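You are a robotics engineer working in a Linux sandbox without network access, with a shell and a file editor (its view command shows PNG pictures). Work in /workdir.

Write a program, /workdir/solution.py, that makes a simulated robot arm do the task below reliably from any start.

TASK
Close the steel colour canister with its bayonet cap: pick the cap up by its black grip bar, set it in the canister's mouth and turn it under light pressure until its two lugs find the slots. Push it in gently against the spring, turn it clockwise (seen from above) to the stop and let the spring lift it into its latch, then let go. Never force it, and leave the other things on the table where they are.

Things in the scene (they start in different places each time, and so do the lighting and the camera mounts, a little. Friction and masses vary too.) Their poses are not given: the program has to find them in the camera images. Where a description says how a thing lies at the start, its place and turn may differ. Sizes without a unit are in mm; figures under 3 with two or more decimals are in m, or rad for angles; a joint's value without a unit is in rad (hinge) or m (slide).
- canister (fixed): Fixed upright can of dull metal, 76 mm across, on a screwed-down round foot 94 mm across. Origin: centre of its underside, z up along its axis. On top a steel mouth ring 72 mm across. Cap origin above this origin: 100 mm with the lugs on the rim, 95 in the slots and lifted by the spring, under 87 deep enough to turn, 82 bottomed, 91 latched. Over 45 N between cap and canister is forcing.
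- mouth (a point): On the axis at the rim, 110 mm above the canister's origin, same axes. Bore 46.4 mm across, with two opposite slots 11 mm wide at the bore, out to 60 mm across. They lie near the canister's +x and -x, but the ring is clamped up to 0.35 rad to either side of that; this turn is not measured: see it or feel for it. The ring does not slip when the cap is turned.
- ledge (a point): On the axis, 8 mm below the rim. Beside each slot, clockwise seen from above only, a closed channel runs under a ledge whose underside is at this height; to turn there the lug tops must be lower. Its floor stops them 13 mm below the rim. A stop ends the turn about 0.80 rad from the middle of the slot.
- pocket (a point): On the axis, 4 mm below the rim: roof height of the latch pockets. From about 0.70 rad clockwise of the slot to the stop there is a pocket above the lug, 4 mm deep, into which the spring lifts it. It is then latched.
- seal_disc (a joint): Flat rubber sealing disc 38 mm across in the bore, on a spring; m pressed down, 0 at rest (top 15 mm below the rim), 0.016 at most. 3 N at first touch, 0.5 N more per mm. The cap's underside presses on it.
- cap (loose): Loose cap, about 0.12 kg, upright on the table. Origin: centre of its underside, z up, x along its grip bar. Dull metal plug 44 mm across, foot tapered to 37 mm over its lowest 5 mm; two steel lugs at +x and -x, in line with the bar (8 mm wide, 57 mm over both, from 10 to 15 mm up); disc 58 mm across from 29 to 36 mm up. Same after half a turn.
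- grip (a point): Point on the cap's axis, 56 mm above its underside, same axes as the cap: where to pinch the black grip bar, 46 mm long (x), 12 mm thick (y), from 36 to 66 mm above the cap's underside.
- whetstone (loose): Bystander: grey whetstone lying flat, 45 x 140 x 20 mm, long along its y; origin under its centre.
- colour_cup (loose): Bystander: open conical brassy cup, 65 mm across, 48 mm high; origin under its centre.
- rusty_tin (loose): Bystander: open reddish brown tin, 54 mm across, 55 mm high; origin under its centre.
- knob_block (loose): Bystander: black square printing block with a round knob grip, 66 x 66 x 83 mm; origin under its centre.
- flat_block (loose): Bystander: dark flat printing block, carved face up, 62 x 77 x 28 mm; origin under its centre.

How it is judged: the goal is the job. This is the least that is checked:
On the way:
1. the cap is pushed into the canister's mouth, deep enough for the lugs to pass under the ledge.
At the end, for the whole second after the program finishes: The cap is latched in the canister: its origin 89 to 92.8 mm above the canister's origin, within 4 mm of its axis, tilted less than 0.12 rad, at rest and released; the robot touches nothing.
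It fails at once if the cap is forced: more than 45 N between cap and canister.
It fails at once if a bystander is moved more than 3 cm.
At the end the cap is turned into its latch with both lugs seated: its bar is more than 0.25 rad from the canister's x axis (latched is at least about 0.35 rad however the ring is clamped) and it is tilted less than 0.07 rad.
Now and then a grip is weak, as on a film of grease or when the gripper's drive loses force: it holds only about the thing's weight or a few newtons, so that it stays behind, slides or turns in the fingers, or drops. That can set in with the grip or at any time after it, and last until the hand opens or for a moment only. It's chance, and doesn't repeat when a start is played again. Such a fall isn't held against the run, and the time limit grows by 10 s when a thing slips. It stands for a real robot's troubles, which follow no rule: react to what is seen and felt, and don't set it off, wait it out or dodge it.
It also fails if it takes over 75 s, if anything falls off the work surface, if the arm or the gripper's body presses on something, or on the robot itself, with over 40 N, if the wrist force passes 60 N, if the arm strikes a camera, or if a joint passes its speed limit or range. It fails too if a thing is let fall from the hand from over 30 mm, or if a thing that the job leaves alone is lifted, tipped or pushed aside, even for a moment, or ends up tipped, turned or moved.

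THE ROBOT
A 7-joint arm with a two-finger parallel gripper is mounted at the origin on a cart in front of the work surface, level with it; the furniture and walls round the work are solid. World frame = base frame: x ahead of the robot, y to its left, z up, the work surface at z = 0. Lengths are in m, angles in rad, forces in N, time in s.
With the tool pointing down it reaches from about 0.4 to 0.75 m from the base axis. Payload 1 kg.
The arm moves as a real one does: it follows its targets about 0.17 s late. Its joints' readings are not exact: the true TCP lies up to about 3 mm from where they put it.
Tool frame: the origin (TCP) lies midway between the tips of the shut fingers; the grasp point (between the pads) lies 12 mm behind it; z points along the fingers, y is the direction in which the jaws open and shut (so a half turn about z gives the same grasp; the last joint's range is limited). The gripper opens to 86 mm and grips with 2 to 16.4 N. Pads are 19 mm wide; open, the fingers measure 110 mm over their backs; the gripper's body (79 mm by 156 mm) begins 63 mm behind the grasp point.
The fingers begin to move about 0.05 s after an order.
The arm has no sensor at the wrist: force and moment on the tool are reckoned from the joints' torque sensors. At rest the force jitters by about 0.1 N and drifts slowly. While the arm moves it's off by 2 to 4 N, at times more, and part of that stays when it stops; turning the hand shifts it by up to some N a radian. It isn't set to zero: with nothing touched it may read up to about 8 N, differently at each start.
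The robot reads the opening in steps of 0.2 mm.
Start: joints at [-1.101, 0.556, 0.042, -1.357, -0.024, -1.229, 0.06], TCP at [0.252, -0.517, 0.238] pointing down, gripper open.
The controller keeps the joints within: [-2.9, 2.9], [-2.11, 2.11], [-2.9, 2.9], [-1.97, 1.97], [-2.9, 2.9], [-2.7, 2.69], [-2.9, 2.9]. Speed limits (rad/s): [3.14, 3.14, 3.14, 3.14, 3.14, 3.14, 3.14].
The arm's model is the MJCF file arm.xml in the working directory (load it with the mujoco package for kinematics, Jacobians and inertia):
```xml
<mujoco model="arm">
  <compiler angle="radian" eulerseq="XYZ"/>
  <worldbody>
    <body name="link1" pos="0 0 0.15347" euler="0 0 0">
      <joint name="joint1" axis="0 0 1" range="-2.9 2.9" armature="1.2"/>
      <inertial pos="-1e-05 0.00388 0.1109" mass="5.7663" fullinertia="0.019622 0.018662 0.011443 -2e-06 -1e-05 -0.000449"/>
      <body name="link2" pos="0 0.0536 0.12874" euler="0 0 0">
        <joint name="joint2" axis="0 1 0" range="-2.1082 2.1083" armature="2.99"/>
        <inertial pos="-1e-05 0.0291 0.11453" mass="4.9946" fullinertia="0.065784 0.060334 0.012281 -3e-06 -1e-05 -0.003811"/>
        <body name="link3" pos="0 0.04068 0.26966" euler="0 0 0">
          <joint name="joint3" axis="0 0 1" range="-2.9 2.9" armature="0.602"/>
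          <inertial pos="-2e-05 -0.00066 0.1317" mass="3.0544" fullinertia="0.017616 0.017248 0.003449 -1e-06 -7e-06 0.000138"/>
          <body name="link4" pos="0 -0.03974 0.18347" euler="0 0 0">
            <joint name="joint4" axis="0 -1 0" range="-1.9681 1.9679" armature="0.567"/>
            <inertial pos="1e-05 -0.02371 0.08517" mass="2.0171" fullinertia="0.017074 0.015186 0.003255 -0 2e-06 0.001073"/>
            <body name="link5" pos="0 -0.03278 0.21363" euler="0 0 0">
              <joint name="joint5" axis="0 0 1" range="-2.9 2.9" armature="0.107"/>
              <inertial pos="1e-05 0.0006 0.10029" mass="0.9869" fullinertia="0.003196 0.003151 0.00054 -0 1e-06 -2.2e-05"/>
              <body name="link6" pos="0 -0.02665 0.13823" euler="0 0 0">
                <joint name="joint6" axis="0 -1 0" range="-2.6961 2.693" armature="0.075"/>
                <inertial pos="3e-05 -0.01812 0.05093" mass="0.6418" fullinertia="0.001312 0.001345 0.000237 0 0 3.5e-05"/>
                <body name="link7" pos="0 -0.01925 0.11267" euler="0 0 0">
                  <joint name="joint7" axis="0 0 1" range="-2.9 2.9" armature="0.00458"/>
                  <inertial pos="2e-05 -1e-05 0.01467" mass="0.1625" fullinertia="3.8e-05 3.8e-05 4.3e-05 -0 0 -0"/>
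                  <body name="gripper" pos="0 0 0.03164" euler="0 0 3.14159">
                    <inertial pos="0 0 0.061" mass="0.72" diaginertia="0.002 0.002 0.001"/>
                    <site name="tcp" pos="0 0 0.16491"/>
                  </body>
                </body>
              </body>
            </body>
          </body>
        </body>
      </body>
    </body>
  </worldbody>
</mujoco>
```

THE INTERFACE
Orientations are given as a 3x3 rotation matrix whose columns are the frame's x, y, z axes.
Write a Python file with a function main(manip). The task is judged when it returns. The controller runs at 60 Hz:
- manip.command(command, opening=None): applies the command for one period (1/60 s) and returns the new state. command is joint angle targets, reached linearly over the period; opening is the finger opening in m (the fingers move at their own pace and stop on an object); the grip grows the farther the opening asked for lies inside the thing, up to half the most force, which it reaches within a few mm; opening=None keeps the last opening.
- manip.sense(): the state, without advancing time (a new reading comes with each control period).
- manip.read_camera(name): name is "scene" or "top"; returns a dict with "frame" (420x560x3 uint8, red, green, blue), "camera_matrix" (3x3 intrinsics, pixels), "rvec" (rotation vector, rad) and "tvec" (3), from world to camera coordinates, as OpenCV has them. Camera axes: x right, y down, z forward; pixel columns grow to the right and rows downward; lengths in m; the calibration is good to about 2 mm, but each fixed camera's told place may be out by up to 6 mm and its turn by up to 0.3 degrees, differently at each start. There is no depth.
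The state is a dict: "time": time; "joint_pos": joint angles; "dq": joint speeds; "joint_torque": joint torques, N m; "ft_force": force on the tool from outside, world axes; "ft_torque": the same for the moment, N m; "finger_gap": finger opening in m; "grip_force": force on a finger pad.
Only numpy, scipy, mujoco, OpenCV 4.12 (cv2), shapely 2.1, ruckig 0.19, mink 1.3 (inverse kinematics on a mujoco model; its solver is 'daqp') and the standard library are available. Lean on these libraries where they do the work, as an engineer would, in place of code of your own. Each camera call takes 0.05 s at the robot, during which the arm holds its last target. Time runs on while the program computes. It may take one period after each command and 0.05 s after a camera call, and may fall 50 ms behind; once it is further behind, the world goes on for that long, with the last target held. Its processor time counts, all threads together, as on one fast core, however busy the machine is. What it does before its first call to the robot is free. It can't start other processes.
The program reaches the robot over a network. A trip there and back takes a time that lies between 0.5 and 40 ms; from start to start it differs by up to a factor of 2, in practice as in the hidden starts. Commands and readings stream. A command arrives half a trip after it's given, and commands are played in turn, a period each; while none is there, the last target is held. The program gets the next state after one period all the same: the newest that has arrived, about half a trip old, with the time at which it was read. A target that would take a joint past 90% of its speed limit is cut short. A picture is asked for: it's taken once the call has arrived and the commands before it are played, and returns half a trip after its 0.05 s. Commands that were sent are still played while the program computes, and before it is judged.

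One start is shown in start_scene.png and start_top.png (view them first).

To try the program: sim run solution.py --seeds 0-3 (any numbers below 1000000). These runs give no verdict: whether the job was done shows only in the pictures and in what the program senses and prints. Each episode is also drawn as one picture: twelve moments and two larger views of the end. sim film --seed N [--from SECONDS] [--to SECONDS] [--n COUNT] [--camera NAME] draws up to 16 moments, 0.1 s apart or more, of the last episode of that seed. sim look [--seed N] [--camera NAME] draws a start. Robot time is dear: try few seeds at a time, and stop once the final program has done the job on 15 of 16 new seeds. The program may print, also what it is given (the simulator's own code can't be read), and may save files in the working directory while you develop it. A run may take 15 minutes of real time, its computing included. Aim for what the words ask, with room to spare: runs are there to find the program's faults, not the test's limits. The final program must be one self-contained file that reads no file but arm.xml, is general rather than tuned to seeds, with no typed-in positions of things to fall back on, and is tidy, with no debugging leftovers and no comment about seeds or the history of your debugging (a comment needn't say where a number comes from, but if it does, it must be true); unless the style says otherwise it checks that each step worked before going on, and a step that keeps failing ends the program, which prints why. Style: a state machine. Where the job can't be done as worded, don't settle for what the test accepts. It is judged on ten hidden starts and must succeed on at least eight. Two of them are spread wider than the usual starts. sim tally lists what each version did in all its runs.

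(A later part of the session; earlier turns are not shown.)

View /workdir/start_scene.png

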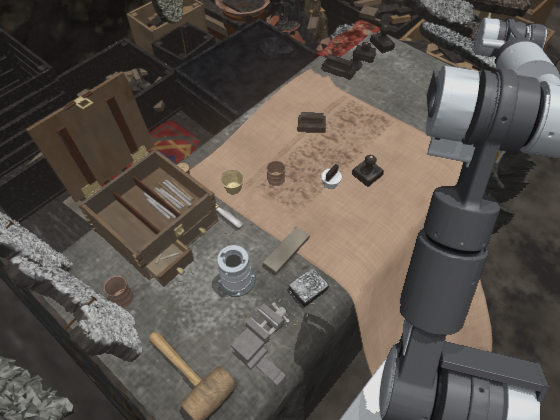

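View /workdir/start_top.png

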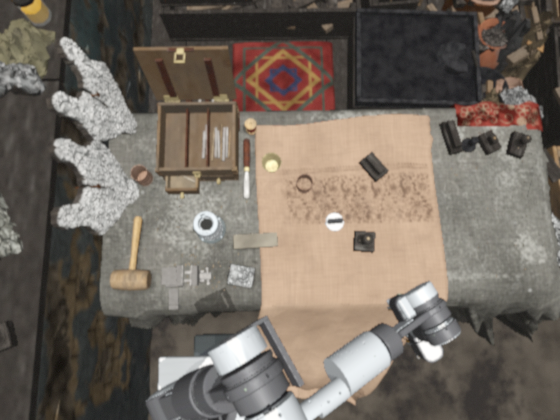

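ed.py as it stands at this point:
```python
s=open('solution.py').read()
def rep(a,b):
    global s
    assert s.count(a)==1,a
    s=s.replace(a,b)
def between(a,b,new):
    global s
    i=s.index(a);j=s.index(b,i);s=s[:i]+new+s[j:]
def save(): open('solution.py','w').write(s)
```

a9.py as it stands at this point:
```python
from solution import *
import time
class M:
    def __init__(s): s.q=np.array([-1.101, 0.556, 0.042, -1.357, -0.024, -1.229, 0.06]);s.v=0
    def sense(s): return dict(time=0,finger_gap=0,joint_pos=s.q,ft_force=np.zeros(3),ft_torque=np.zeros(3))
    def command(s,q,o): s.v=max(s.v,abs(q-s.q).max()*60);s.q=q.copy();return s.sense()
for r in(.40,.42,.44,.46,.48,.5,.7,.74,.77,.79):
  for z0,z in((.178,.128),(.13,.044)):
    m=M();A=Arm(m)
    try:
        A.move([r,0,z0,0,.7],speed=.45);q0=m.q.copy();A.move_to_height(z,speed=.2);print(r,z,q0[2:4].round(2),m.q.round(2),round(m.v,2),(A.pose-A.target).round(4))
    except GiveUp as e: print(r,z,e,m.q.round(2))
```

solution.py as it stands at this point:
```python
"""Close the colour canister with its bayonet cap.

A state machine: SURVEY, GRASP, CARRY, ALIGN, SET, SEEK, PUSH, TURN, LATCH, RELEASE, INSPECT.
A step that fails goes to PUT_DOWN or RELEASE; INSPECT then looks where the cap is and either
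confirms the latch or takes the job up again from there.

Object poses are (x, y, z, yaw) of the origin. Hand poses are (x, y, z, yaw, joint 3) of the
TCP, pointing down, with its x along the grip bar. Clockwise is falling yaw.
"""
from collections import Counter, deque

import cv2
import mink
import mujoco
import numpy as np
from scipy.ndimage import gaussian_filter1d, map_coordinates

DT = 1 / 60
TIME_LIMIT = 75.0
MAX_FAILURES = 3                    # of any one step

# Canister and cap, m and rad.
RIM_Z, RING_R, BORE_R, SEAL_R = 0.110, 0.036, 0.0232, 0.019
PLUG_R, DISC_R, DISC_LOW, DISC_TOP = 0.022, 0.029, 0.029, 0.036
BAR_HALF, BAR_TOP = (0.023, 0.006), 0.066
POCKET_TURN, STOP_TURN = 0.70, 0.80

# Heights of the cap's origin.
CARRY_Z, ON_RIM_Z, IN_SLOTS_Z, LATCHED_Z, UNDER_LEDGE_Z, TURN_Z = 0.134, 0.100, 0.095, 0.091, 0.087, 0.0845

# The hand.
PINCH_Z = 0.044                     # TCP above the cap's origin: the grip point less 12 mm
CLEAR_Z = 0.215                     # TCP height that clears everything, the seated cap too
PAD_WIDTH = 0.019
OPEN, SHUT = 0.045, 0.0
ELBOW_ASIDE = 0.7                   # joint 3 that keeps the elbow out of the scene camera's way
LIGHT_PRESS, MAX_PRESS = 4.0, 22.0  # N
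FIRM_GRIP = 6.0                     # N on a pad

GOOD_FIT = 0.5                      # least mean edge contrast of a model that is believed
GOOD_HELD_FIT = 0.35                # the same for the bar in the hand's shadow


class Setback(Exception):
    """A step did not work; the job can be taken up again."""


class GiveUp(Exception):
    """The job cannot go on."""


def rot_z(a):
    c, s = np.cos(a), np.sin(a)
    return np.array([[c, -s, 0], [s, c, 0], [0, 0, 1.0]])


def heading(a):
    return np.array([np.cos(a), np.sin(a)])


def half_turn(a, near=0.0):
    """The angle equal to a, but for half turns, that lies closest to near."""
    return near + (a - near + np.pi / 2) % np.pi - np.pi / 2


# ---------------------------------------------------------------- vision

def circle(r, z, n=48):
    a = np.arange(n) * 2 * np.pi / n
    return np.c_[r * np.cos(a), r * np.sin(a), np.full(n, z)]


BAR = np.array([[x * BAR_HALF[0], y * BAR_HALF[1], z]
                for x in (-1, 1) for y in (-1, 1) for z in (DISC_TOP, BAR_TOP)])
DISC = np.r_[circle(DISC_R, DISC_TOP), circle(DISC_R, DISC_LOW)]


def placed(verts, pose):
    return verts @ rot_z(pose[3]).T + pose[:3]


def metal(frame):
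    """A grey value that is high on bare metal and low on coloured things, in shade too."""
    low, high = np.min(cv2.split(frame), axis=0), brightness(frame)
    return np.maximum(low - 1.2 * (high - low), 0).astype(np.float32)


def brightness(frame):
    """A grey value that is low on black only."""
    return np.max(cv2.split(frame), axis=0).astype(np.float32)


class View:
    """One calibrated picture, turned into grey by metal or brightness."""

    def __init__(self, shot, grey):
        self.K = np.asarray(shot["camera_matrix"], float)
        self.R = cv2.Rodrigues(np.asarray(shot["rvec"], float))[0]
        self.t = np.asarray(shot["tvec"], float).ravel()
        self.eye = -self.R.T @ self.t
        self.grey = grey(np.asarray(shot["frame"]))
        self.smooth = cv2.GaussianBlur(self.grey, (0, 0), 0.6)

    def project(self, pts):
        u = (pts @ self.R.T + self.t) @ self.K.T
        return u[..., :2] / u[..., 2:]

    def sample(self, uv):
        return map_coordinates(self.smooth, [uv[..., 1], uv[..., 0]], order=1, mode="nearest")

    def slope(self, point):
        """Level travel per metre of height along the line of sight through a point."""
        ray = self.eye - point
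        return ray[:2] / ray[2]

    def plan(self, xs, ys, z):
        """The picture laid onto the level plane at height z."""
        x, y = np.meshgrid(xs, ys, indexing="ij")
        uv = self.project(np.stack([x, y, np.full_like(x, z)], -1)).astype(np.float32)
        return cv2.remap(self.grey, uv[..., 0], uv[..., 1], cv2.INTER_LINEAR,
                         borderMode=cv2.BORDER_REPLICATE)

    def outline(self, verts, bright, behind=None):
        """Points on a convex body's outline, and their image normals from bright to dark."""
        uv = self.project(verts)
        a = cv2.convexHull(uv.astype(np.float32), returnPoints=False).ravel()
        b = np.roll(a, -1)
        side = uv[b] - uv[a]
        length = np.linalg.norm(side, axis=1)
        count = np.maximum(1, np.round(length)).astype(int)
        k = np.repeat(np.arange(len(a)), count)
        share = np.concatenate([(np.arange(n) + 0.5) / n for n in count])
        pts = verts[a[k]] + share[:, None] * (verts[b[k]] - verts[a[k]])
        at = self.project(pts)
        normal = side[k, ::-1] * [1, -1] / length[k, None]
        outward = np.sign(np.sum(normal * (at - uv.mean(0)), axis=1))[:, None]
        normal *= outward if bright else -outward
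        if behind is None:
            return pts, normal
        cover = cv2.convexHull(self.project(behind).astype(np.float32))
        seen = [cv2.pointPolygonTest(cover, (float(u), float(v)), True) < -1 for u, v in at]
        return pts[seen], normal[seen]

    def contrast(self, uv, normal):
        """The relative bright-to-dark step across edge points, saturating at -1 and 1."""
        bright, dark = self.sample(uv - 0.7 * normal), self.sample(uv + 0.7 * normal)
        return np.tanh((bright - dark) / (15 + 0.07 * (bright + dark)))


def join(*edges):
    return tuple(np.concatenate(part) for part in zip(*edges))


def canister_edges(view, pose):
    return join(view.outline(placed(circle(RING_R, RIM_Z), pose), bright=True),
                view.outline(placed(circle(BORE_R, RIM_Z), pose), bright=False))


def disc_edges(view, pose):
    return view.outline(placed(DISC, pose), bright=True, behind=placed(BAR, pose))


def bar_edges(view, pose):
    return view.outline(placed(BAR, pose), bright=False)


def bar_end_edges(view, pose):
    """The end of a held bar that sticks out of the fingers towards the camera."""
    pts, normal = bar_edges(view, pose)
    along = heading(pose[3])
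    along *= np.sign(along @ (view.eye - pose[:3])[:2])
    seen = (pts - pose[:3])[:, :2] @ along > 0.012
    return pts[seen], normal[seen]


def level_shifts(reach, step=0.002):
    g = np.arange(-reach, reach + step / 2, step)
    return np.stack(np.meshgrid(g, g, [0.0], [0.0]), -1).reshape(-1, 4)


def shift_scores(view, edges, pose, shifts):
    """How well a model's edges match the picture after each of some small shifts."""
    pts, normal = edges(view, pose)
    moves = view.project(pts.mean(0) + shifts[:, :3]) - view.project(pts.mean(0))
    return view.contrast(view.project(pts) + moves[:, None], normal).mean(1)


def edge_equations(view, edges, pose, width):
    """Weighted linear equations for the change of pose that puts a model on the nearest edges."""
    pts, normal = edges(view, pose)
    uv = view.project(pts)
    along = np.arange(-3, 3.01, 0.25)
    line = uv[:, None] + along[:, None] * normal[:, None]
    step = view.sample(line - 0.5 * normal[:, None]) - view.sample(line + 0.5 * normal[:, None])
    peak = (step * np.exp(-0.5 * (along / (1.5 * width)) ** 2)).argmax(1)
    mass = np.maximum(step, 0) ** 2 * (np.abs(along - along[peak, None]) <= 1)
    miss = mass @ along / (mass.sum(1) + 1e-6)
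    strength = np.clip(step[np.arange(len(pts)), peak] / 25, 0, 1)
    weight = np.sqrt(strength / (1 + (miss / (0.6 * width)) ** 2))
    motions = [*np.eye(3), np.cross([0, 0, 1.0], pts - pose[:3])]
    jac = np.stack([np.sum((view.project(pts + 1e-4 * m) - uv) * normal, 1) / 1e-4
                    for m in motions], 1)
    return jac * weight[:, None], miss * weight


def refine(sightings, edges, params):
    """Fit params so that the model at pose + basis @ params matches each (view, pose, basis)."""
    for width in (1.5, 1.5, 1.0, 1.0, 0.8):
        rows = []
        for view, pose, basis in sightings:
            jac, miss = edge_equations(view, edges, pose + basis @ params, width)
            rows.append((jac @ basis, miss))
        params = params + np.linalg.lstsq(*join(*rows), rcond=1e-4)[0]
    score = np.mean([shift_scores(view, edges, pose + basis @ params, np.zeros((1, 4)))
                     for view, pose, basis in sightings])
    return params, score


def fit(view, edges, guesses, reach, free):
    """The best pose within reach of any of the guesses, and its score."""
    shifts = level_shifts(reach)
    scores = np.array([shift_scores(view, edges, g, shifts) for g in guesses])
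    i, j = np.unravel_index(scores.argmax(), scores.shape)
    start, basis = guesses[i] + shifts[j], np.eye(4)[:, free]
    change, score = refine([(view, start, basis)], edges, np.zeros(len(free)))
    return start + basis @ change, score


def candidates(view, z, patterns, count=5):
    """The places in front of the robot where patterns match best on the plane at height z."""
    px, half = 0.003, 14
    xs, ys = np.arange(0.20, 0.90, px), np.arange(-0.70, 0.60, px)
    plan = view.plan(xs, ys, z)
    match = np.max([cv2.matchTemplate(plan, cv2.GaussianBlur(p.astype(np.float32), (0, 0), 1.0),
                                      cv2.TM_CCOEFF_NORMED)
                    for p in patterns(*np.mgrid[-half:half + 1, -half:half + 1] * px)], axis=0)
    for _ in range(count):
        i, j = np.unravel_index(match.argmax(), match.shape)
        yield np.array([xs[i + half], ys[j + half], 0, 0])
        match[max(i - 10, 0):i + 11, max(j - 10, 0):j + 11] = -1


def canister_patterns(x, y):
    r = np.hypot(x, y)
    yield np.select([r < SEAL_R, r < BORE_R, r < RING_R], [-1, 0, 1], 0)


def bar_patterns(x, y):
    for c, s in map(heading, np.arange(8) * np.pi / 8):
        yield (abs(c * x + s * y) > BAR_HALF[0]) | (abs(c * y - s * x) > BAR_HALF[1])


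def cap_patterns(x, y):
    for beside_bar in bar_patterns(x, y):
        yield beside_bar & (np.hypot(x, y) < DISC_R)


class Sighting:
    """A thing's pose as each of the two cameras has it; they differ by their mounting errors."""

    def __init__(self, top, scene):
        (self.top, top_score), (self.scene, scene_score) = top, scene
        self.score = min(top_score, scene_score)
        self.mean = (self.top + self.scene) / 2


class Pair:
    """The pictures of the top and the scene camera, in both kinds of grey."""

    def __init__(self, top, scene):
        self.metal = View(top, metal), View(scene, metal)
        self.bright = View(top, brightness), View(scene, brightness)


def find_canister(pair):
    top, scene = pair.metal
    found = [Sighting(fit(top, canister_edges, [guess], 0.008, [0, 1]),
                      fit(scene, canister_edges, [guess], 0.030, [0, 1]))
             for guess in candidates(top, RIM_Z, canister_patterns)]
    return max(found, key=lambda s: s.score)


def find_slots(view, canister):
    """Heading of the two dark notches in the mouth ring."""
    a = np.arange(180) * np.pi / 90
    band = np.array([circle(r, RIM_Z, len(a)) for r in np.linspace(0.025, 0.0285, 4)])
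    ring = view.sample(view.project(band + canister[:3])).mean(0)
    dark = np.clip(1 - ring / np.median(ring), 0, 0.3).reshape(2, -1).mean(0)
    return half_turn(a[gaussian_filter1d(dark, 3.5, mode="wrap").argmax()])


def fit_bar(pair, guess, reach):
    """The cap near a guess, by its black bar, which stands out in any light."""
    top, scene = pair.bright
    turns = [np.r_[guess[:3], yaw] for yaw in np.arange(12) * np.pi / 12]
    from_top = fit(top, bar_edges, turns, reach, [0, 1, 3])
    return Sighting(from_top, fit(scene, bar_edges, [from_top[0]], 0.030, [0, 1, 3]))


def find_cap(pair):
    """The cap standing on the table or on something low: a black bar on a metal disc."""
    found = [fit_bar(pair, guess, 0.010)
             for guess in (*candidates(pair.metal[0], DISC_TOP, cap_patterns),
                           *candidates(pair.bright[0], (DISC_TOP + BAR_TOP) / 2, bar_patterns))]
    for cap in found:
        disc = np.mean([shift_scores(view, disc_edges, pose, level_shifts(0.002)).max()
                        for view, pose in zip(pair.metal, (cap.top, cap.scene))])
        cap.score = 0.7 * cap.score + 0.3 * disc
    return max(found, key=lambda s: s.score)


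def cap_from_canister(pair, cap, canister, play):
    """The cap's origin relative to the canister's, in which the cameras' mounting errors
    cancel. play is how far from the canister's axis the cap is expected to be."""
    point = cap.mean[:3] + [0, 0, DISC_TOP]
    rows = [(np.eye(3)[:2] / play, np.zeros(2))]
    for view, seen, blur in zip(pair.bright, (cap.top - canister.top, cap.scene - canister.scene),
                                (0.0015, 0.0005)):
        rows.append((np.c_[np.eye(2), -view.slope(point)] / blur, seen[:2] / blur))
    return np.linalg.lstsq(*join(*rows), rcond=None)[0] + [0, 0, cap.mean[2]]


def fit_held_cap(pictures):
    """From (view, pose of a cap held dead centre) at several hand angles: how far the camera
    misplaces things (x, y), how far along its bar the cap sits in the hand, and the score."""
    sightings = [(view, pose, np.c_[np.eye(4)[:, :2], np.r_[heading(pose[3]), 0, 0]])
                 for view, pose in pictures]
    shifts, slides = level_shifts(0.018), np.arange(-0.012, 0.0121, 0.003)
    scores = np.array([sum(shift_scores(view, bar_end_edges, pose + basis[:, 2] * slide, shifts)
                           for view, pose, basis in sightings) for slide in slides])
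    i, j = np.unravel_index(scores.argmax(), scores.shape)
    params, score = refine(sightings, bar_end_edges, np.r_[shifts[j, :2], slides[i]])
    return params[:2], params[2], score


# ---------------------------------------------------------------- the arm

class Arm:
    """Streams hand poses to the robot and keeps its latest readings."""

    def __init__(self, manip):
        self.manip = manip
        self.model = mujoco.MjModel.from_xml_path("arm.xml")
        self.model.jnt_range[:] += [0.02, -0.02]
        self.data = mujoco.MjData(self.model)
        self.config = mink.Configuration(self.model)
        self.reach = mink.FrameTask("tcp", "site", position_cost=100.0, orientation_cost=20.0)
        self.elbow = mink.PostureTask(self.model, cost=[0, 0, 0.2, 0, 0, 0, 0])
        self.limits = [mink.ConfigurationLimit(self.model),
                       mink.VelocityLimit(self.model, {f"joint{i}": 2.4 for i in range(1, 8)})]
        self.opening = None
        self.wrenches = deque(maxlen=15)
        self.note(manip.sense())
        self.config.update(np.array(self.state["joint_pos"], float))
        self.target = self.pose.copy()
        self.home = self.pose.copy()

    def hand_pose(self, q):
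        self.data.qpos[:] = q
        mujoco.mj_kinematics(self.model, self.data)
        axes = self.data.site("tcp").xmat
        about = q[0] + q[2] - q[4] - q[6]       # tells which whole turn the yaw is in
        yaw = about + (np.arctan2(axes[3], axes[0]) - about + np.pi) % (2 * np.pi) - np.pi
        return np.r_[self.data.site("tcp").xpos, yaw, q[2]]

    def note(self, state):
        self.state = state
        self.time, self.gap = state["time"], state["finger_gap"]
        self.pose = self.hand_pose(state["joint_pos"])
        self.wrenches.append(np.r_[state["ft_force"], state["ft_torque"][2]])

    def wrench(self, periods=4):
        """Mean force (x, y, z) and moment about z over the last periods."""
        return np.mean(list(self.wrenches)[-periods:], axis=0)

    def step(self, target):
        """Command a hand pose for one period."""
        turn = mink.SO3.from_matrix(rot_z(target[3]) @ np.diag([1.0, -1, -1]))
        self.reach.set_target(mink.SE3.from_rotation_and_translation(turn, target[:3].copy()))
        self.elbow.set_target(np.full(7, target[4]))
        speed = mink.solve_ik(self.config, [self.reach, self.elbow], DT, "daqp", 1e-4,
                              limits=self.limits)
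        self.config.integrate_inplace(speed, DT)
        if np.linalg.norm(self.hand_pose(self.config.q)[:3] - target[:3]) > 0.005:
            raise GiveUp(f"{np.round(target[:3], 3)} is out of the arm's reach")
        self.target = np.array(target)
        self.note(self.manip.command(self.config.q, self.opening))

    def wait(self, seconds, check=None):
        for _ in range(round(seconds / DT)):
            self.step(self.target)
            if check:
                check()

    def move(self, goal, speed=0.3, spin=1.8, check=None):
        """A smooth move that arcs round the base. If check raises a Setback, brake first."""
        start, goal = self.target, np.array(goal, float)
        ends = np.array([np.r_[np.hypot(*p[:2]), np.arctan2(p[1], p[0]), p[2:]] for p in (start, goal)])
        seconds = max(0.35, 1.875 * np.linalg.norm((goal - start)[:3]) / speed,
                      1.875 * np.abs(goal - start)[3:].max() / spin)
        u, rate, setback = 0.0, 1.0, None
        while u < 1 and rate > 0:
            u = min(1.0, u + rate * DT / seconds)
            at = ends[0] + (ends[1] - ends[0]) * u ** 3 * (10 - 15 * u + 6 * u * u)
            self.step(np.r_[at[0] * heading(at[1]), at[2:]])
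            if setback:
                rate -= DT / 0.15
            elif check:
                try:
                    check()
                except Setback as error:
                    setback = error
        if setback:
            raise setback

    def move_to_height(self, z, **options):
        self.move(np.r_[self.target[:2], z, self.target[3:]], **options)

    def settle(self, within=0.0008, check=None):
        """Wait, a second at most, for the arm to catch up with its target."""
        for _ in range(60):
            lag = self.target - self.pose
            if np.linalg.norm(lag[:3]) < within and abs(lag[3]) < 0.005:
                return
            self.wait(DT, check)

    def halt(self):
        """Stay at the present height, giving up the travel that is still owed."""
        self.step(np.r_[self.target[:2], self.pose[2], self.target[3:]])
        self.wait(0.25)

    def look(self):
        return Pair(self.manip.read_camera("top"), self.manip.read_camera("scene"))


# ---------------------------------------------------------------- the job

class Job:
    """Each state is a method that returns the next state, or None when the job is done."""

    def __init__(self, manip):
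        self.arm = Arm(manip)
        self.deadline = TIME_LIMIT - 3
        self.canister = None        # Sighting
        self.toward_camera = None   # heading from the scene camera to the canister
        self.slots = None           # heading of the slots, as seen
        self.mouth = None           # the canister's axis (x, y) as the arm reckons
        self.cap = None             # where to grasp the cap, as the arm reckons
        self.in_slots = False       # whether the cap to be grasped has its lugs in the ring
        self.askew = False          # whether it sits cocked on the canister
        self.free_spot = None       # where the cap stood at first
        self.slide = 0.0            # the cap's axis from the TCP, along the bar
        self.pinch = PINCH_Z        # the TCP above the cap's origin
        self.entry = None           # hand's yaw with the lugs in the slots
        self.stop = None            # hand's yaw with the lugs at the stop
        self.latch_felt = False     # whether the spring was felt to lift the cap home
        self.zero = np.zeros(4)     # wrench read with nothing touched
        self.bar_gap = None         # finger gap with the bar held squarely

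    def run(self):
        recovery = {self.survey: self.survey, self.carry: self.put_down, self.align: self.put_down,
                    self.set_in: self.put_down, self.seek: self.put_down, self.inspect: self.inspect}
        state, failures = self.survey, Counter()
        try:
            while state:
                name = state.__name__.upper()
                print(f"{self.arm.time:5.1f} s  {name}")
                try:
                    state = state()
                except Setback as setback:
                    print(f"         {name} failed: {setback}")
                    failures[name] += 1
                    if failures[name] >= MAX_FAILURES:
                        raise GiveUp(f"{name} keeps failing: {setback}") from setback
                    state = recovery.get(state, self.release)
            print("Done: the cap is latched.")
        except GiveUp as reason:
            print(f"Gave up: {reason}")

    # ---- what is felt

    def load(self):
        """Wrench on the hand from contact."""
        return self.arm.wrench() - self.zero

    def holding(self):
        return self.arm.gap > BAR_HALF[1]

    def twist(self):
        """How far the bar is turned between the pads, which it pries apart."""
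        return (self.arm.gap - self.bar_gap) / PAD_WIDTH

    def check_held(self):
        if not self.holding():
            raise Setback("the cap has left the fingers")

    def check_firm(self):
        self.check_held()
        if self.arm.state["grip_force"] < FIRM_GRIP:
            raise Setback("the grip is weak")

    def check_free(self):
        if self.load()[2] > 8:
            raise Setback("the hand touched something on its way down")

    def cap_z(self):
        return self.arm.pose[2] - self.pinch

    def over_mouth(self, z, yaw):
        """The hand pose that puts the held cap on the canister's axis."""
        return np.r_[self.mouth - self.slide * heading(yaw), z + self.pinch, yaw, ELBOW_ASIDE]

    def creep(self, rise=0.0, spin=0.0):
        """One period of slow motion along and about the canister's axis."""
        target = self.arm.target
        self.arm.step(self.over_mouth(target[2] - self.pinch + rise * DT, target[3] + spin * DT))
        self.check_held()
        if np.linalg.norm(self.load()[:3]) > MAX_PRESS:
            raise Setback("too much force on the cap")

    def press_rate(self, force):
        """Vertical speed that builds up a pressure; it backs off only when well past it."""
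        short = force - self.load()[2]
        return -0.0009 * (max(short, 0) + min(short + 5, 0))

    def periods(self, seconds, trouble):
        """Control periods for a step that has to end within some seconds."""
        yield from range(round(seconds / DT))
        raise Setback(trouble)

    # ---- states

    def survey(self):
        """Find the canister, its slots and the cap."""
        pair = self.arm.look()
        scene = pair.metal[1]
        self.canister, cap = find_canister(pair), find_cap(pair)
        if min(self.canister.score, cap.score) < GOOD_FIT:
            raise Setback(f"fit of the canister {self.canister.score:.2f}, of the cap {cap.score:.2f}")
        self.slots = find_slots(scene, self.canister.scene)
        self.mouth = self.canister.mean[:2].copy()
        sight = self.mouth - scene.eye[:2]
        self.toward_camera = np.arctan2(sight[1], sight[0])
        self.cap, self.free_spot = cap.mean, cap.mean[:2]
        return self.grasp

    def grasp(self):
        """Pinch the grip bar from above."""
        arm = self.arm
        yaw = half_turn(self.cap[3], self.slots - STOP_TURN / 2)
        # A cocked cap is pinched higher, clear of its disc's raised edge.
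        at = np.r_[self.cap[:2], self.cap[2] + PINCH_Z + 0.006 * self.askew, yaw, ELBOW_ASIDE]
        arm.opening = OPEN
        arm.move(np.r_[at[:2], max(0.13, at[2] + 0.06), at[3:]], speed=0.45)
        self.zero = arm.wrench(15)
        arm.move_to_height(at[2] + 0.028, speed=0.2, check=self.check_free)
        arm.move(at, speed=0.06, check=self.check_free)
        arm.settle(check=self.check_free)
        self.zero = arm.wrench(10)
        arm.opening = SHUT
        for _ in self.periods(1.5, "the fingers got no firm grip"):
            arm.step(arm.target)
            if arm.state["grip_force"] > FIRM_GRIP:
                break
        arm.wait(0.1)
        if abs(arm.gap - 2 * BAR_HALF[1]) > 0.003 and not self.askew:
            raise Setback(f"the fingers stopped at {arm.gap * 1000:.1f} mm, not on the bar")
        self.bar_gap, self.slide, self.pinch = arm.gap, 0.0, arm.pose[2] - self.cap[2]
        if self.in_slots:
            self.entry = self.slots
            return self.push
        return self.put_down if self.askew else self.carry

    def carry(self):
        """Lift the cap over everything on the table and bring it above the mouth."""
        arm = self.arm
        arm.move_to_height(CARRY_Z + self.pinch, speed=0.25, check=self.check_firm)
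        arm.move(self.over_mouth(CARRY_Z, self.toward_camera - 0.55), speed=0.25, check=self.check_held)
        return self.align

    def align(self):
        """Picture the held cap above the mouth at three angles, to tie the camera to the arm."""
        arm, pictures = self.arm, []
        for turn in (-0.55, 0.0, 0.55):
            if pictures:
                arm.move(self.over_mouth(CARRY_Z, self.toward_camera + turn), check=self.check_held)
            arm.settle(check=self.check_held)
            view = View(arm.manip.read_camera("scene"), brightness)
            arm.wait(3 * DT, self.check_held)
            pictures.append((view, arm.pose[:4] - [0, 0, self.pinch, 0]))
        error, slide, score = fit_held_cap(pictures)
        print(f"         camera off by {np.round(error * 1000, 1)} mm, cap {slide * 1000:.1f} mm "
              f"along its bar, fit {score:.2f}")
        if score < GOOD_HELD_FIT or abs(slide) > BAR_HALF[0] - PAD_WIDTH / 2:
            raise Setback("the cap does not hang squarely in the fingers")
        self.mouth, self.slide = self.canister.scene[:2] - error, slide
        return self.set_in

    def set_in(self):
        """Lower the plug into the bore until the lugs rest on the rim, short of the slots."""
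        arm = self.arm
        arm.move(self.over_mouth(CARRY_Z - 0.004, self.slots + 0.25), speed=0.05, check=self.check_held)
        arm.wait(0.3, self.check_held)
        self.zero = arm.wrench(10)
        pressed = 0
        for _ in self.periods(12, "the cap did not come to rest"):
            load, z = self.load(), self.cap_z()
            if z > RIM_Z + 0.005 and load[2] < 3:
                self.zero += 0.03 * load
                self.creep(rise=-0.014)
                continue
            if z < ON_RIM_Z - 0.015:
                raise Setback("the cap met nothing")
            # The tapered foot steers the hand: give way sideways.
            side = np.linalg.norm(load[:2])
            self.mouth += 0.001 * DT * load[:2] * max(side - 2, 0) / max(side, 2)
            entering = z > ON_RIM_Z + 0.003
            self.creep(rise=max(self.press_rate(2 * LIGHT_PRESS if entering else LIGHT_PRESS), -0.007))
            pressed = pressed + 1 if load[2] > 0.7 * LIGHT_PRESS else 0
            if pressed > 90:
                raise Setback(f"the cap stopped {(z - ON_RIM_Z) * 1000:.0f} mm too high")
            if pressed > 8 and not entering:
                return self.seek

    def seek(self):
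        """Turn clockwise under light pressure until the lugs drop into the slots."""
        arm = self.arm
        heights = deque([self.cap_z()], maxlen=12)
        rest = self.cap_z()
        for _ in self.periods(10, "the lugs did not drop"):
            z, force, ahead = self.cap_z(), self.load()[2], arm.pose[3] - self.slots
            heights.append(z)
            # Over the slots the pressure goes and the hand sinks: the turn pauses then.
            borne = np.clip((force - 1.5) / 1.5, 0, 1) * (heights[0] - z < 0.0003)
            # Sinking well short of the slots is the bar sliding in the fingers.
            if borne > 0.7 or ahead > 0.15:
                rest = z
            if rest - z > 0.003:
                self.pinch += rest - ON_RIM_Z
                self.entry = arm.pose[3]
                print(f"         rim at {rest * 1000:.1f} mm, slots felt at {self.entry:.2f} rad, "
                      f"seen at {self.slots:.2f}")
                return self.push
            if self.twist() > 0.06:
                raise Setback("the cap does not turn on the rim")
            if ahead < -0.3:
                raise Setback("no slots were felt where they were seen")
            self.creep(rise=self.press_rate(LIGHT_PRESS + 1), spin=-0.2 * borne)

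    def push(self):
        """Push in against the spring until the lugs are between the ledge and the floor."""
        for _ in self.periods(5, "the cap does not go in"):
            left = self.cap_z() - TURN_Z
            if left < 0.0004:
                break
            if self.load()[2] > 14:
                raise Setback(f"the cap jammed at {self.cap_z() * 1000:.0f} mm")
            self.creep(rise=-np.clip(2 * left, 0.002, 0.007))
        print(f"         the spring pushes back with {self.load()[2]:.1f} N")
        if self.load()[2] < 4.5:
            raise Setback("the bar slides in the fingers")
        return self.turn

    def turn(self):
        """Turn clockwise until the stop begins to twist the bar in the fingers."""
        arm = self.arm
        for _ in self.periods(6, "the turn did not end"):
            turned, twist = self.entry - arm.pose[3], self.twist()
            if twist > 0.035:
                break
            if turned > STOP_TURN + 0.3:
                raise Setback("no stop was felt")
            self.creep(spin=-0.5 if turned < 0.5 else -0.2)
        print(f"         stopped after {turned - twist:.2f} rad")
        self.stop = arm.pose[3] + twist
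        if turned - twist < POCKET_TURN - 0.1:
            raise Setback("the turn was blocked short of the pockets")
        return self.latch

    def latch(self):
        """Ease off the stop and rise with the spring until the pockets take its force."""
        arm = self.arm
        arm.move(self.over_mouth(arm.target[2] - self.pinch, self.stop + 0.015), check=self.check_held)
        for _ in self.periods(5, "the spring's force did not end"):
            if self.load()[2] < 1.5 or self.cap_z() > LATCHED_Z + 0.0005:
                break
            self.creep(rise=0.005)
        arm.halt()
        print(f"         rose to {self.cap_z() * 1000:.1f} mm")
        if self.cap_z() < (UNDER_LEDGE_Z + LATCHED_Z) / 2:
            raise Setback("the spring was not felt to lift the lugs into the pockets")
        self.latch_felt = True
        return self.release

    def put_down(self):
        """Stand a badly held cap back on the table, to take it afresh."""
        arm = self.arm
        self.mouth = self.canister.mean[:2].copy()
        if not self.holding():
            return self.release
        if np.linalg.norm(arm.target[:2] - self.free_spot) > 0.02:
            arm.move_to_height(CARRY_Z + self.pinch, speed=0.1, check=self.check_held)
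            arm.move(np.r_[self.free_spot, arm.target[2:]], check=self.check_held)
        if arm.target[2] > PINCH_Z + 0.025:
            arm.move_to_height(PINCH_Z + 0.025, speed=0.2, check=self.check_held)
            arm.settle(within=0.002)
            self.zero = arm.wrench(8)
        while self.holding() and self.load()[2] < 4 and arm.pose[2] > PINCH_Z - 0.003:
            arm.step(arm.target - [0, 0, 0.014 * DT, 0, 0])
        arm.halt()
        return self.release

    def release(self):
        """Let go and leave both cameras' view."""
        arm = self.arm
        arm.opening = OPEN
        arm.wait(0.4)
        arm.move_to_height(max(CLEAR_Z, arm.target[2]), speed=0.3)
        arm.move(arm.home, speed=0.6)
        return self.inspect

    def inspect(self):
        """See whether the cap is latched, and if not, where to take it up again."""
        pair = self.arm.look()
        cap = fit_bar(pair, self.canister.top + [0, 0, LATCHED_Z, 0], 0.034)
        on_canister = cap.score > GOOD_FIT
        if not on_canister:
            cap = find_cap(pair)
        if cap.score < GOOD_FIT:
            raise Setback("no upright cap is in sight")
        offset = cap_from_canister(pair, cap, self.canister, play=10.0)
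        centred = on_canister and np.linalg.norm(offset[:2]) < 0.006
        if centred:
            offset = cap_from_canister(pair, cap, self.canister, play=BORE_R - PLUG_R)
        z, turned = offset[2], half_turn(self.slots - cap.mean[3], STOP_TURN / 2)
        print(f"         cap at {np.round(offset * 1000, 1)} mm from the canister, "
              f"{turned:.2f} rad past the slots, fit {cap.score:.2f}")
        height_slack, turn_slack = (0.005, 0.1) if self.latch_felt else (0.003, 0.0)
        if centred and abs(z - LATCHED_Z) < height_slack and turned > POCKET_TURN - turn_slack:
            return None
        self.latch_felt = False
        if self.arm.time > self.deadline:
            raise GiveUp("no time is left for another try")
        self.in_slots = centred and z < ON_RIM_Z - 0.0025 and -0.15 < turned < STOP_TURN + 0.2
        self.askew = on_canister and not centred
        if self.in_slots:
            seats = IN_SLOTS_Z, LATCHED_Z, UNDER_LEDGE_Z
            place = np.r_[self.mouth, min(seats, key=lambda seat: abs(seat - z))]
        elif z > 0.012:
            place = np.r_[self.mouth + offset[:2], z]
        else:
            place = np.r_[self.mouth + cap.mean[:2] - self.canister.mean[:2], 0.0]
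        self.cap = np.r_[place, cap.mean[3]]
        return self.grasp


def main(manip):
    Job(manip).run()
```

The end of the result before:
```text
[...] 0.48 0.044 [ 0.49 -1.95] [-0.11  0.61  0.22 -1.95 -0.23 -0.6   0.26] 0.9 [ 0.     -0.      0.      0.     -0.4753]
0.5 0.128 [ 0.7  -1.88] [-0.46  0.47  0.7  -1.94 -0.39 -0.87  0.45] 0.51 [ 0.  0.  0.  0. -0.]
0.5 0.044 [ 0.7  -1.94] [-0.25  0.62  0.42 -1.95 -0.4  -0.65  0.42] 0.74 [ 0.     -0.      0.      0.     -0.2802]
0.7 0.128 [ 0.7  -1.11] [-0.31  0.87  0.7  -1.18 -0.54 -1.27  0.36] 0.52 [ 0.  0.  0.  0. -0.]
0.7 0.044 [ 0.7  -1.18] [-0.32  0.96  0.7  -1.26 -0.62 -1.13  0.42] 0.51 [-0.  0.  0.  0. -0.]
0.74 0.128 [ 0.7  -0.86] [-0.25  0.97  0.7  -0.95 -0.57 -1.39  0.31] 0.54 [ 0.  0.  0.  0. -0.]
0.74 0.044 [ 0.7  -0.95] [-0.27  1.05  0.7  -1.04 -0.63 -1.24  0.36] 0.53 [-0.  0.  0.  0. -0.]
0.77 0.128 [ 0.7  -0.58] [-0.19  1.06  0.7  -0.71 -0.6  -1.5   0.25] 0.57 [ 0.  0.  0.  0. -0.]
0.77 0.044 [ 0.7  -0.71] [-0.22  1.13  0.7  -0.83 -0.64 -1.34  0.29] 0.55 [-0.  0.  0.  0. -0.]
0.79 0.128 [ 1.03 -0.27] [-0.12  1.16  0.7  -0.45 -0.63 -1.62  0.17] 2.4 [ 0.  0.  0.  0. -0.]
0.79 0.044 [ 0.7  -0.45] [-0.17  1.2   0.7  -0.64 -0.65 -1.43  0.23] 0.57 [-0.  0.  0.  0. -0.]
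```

```bash
cd /workdir; python - <<'E'
from ed import *
between('GOOD_FIT = 0.5','class Setback','''# The least mean edge contrast at which a fitted model is believed.
CANISTER_FIT, CAP_FIT, HELD_FIT = 0.38, 0.5, 0.35


''')
rep("min(self.canister.score, cap.score) < GOOD_FIT","self.canister.score < CANISTER_FIT or cap.score < CAP_FIT")
rep("GOOD_HELD_FIT","HELD_FIT")
between("        cap = fit_bar(pair, self.canister.top","        centred = on_canister",'''        cap = find_cap(pair)
        mounted = fit_bar(pair, self.canister.top + [0, 0, LATCHED_Z, 0], 0.034)
        height = cap_from_canister(pair, mounted, self.canister)[2]
        on_canister = mounted.score > cap.score and abs(height - ON_RIM_Z) < 0.025
        if on_canister:
            cap = mounted
        if cap.score < CAP_FIT:
            raise Setback("no upright cap is in sight")
        offset = cap_from_canister(pair, cap, self.canister)
''')
rep("canister, play):","canister, play=np.inf):")
between('    def step(self, target):','        if np.linalg.norm(self.hand_pose','''    def advance(self, config, target):
        """Move a joint configuration one period towards a hand pose."""
        turn = mink.SO3.from_matrix(rot_z(target[3]) @ np.diag([1.0, -1, -1]))
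        self.reach.set_target(mink.SE3.from_rotation_and_translation(turn, target[:3].copy()))
        self.elbow.set_target(np.full(7, target[4]))
        speed = mink.solve_ik(config, [self.reach, self.elbow], DT, "daqp", 1e-4, limits=self.limits)
        config.integrate_inplace(speed, DT)

    def elbow_for(self, place):
        """How far aside the elbow can stay down to a TCP place; near the base joint 4 limits it."""
        config = mink.Configuration(self.model, self.config.q)
        for _ in range(80):
            self.advance(config, np.r_[place[:2], place[2] - 0.008, 0.0, ELBOW_ASIDE])
        return config.q[2]

    def step(self, target):
        """Command a hand pose for one period."""
        self.advance(self.config, target)
''')
rep("z + self.pinch, yaw, ELBOW_ASIDE]","z + self.pinch, yaw, self.elbow]")
rep('''    def creep(self''','''    def on_show(self, turn):
        """The hand pose that shows the held bar to the scene camera, near the mouth."""
        spot = self.mouth * max(1, SHOW_RADIUS / np.linalg.norm(self.mouth))
        return np.r_[spot, CARRY_Z + self.pinch, self.sight + turn, ELBOW_ASIDE]

    def creep(self''')
rep("self.over_mouth(CARRY_Z, self.toward_camera - 0.55)","self.on_show(SHOW_TURNS[0])")
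rep("self.over_mouth(CARRY_Z, self.toward_camera + turn)","self.on_show(turn)")
rep("for turn in (-0.55, 0.0, 0.55)","for turn in SHOW_TURNS")
rep("self.toward_camera = None   #","self.sight = None           #")
rep('''        sight = self.mouth - scene.eye[:2]
        self.toward_camera = np.arctan2(sight[1], sight[0])
''','''        self.sight = np.arctan2(*(self.mouth - scene.eye[:2])[::-1])
        self.elbow = self.arm.elbow_for(np.r_[self.mouth, TURN_Z + PINCH_Z])
''')
rep("        self.cap = None  ","        self.elbow = None           # joint 3 for the work at the canister\n        self.cap = None  ")
rep("        at = np.r_[self.cap[:2], self.cap[2] + PINCH_Z + 0.006 * self.askew, yaw, ELBOW_ASIDE]\n","""        place = self.cap[:3] + [0, 0, PINCH_Z + 0.006 * self.askew]
        at = np.r_[place, yaw, self.elbow if self.in_slots else arm.elbow_for(place)]
""")
rep("LIGHT_PRESS, MAX","""SHOW_RADIUS = 0.485                 # nearer the base the elbow cannot stay that far aside
SHOW_TURNS = -0.55, 0.0, 0.55       # of the held bar from the scene camera's line of sight
LIGHT_PRESS, MAX""")
rep('''        arm.wait(0.3, self.check_held)
        self.zero = arm.wrench(10)
        pressed''','''        arm.settle(within=0.0015, check=self.check_held)
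        arm.wait(0.15, self.check_held)
        self.zero = arm.wrench(10)
        pressed''')
rep("self.slots + 0.25), speed=0.05,","self.slots + 0.25), speed=0.1, spin=1.2,")
rep("        self.arm = Arm(manip)\n        self.deadline = TIME_LIMIT - 3\n","        self.arm = Arm(manip)\n")
rep("self.arm.time > self.deadline","self.arm.time > TIME_LIMIT")
save()
E
cat >> a9.py <<'E'
for r in(.42,.46,.55,.75):
    A=Arm(M());t=time.time();print(r,A.elbow_for(np.array([r,.15,.128])),time.time()-t)
E
python a9.py | tail -4
python - <<'E'
import glob,os
# capture files are written in seed order
fs=sorted(glob.glob('data/c_*'),key=os.path.getmtime)[8:48]
print({f[7:13]:100+i for i,f in enumerate(fs) if f[7:13] in('7caf0c','375281','48ba74','bc3a75','5447a0','b9f1b7')})
E
```

```text
0.42 0.09544723851769353 0.007726192474365234
0.46 0.4920908199520133 0.007830381393432617
0.55 0.7 0.007678031921386719
0.75 0.7 0.007558584213256836
{'bc3a75': 101, '7caf0c': 103, '48ba74': 106, '375281': 109, '5447a0': 110, 'b9f1b7': 112}
```

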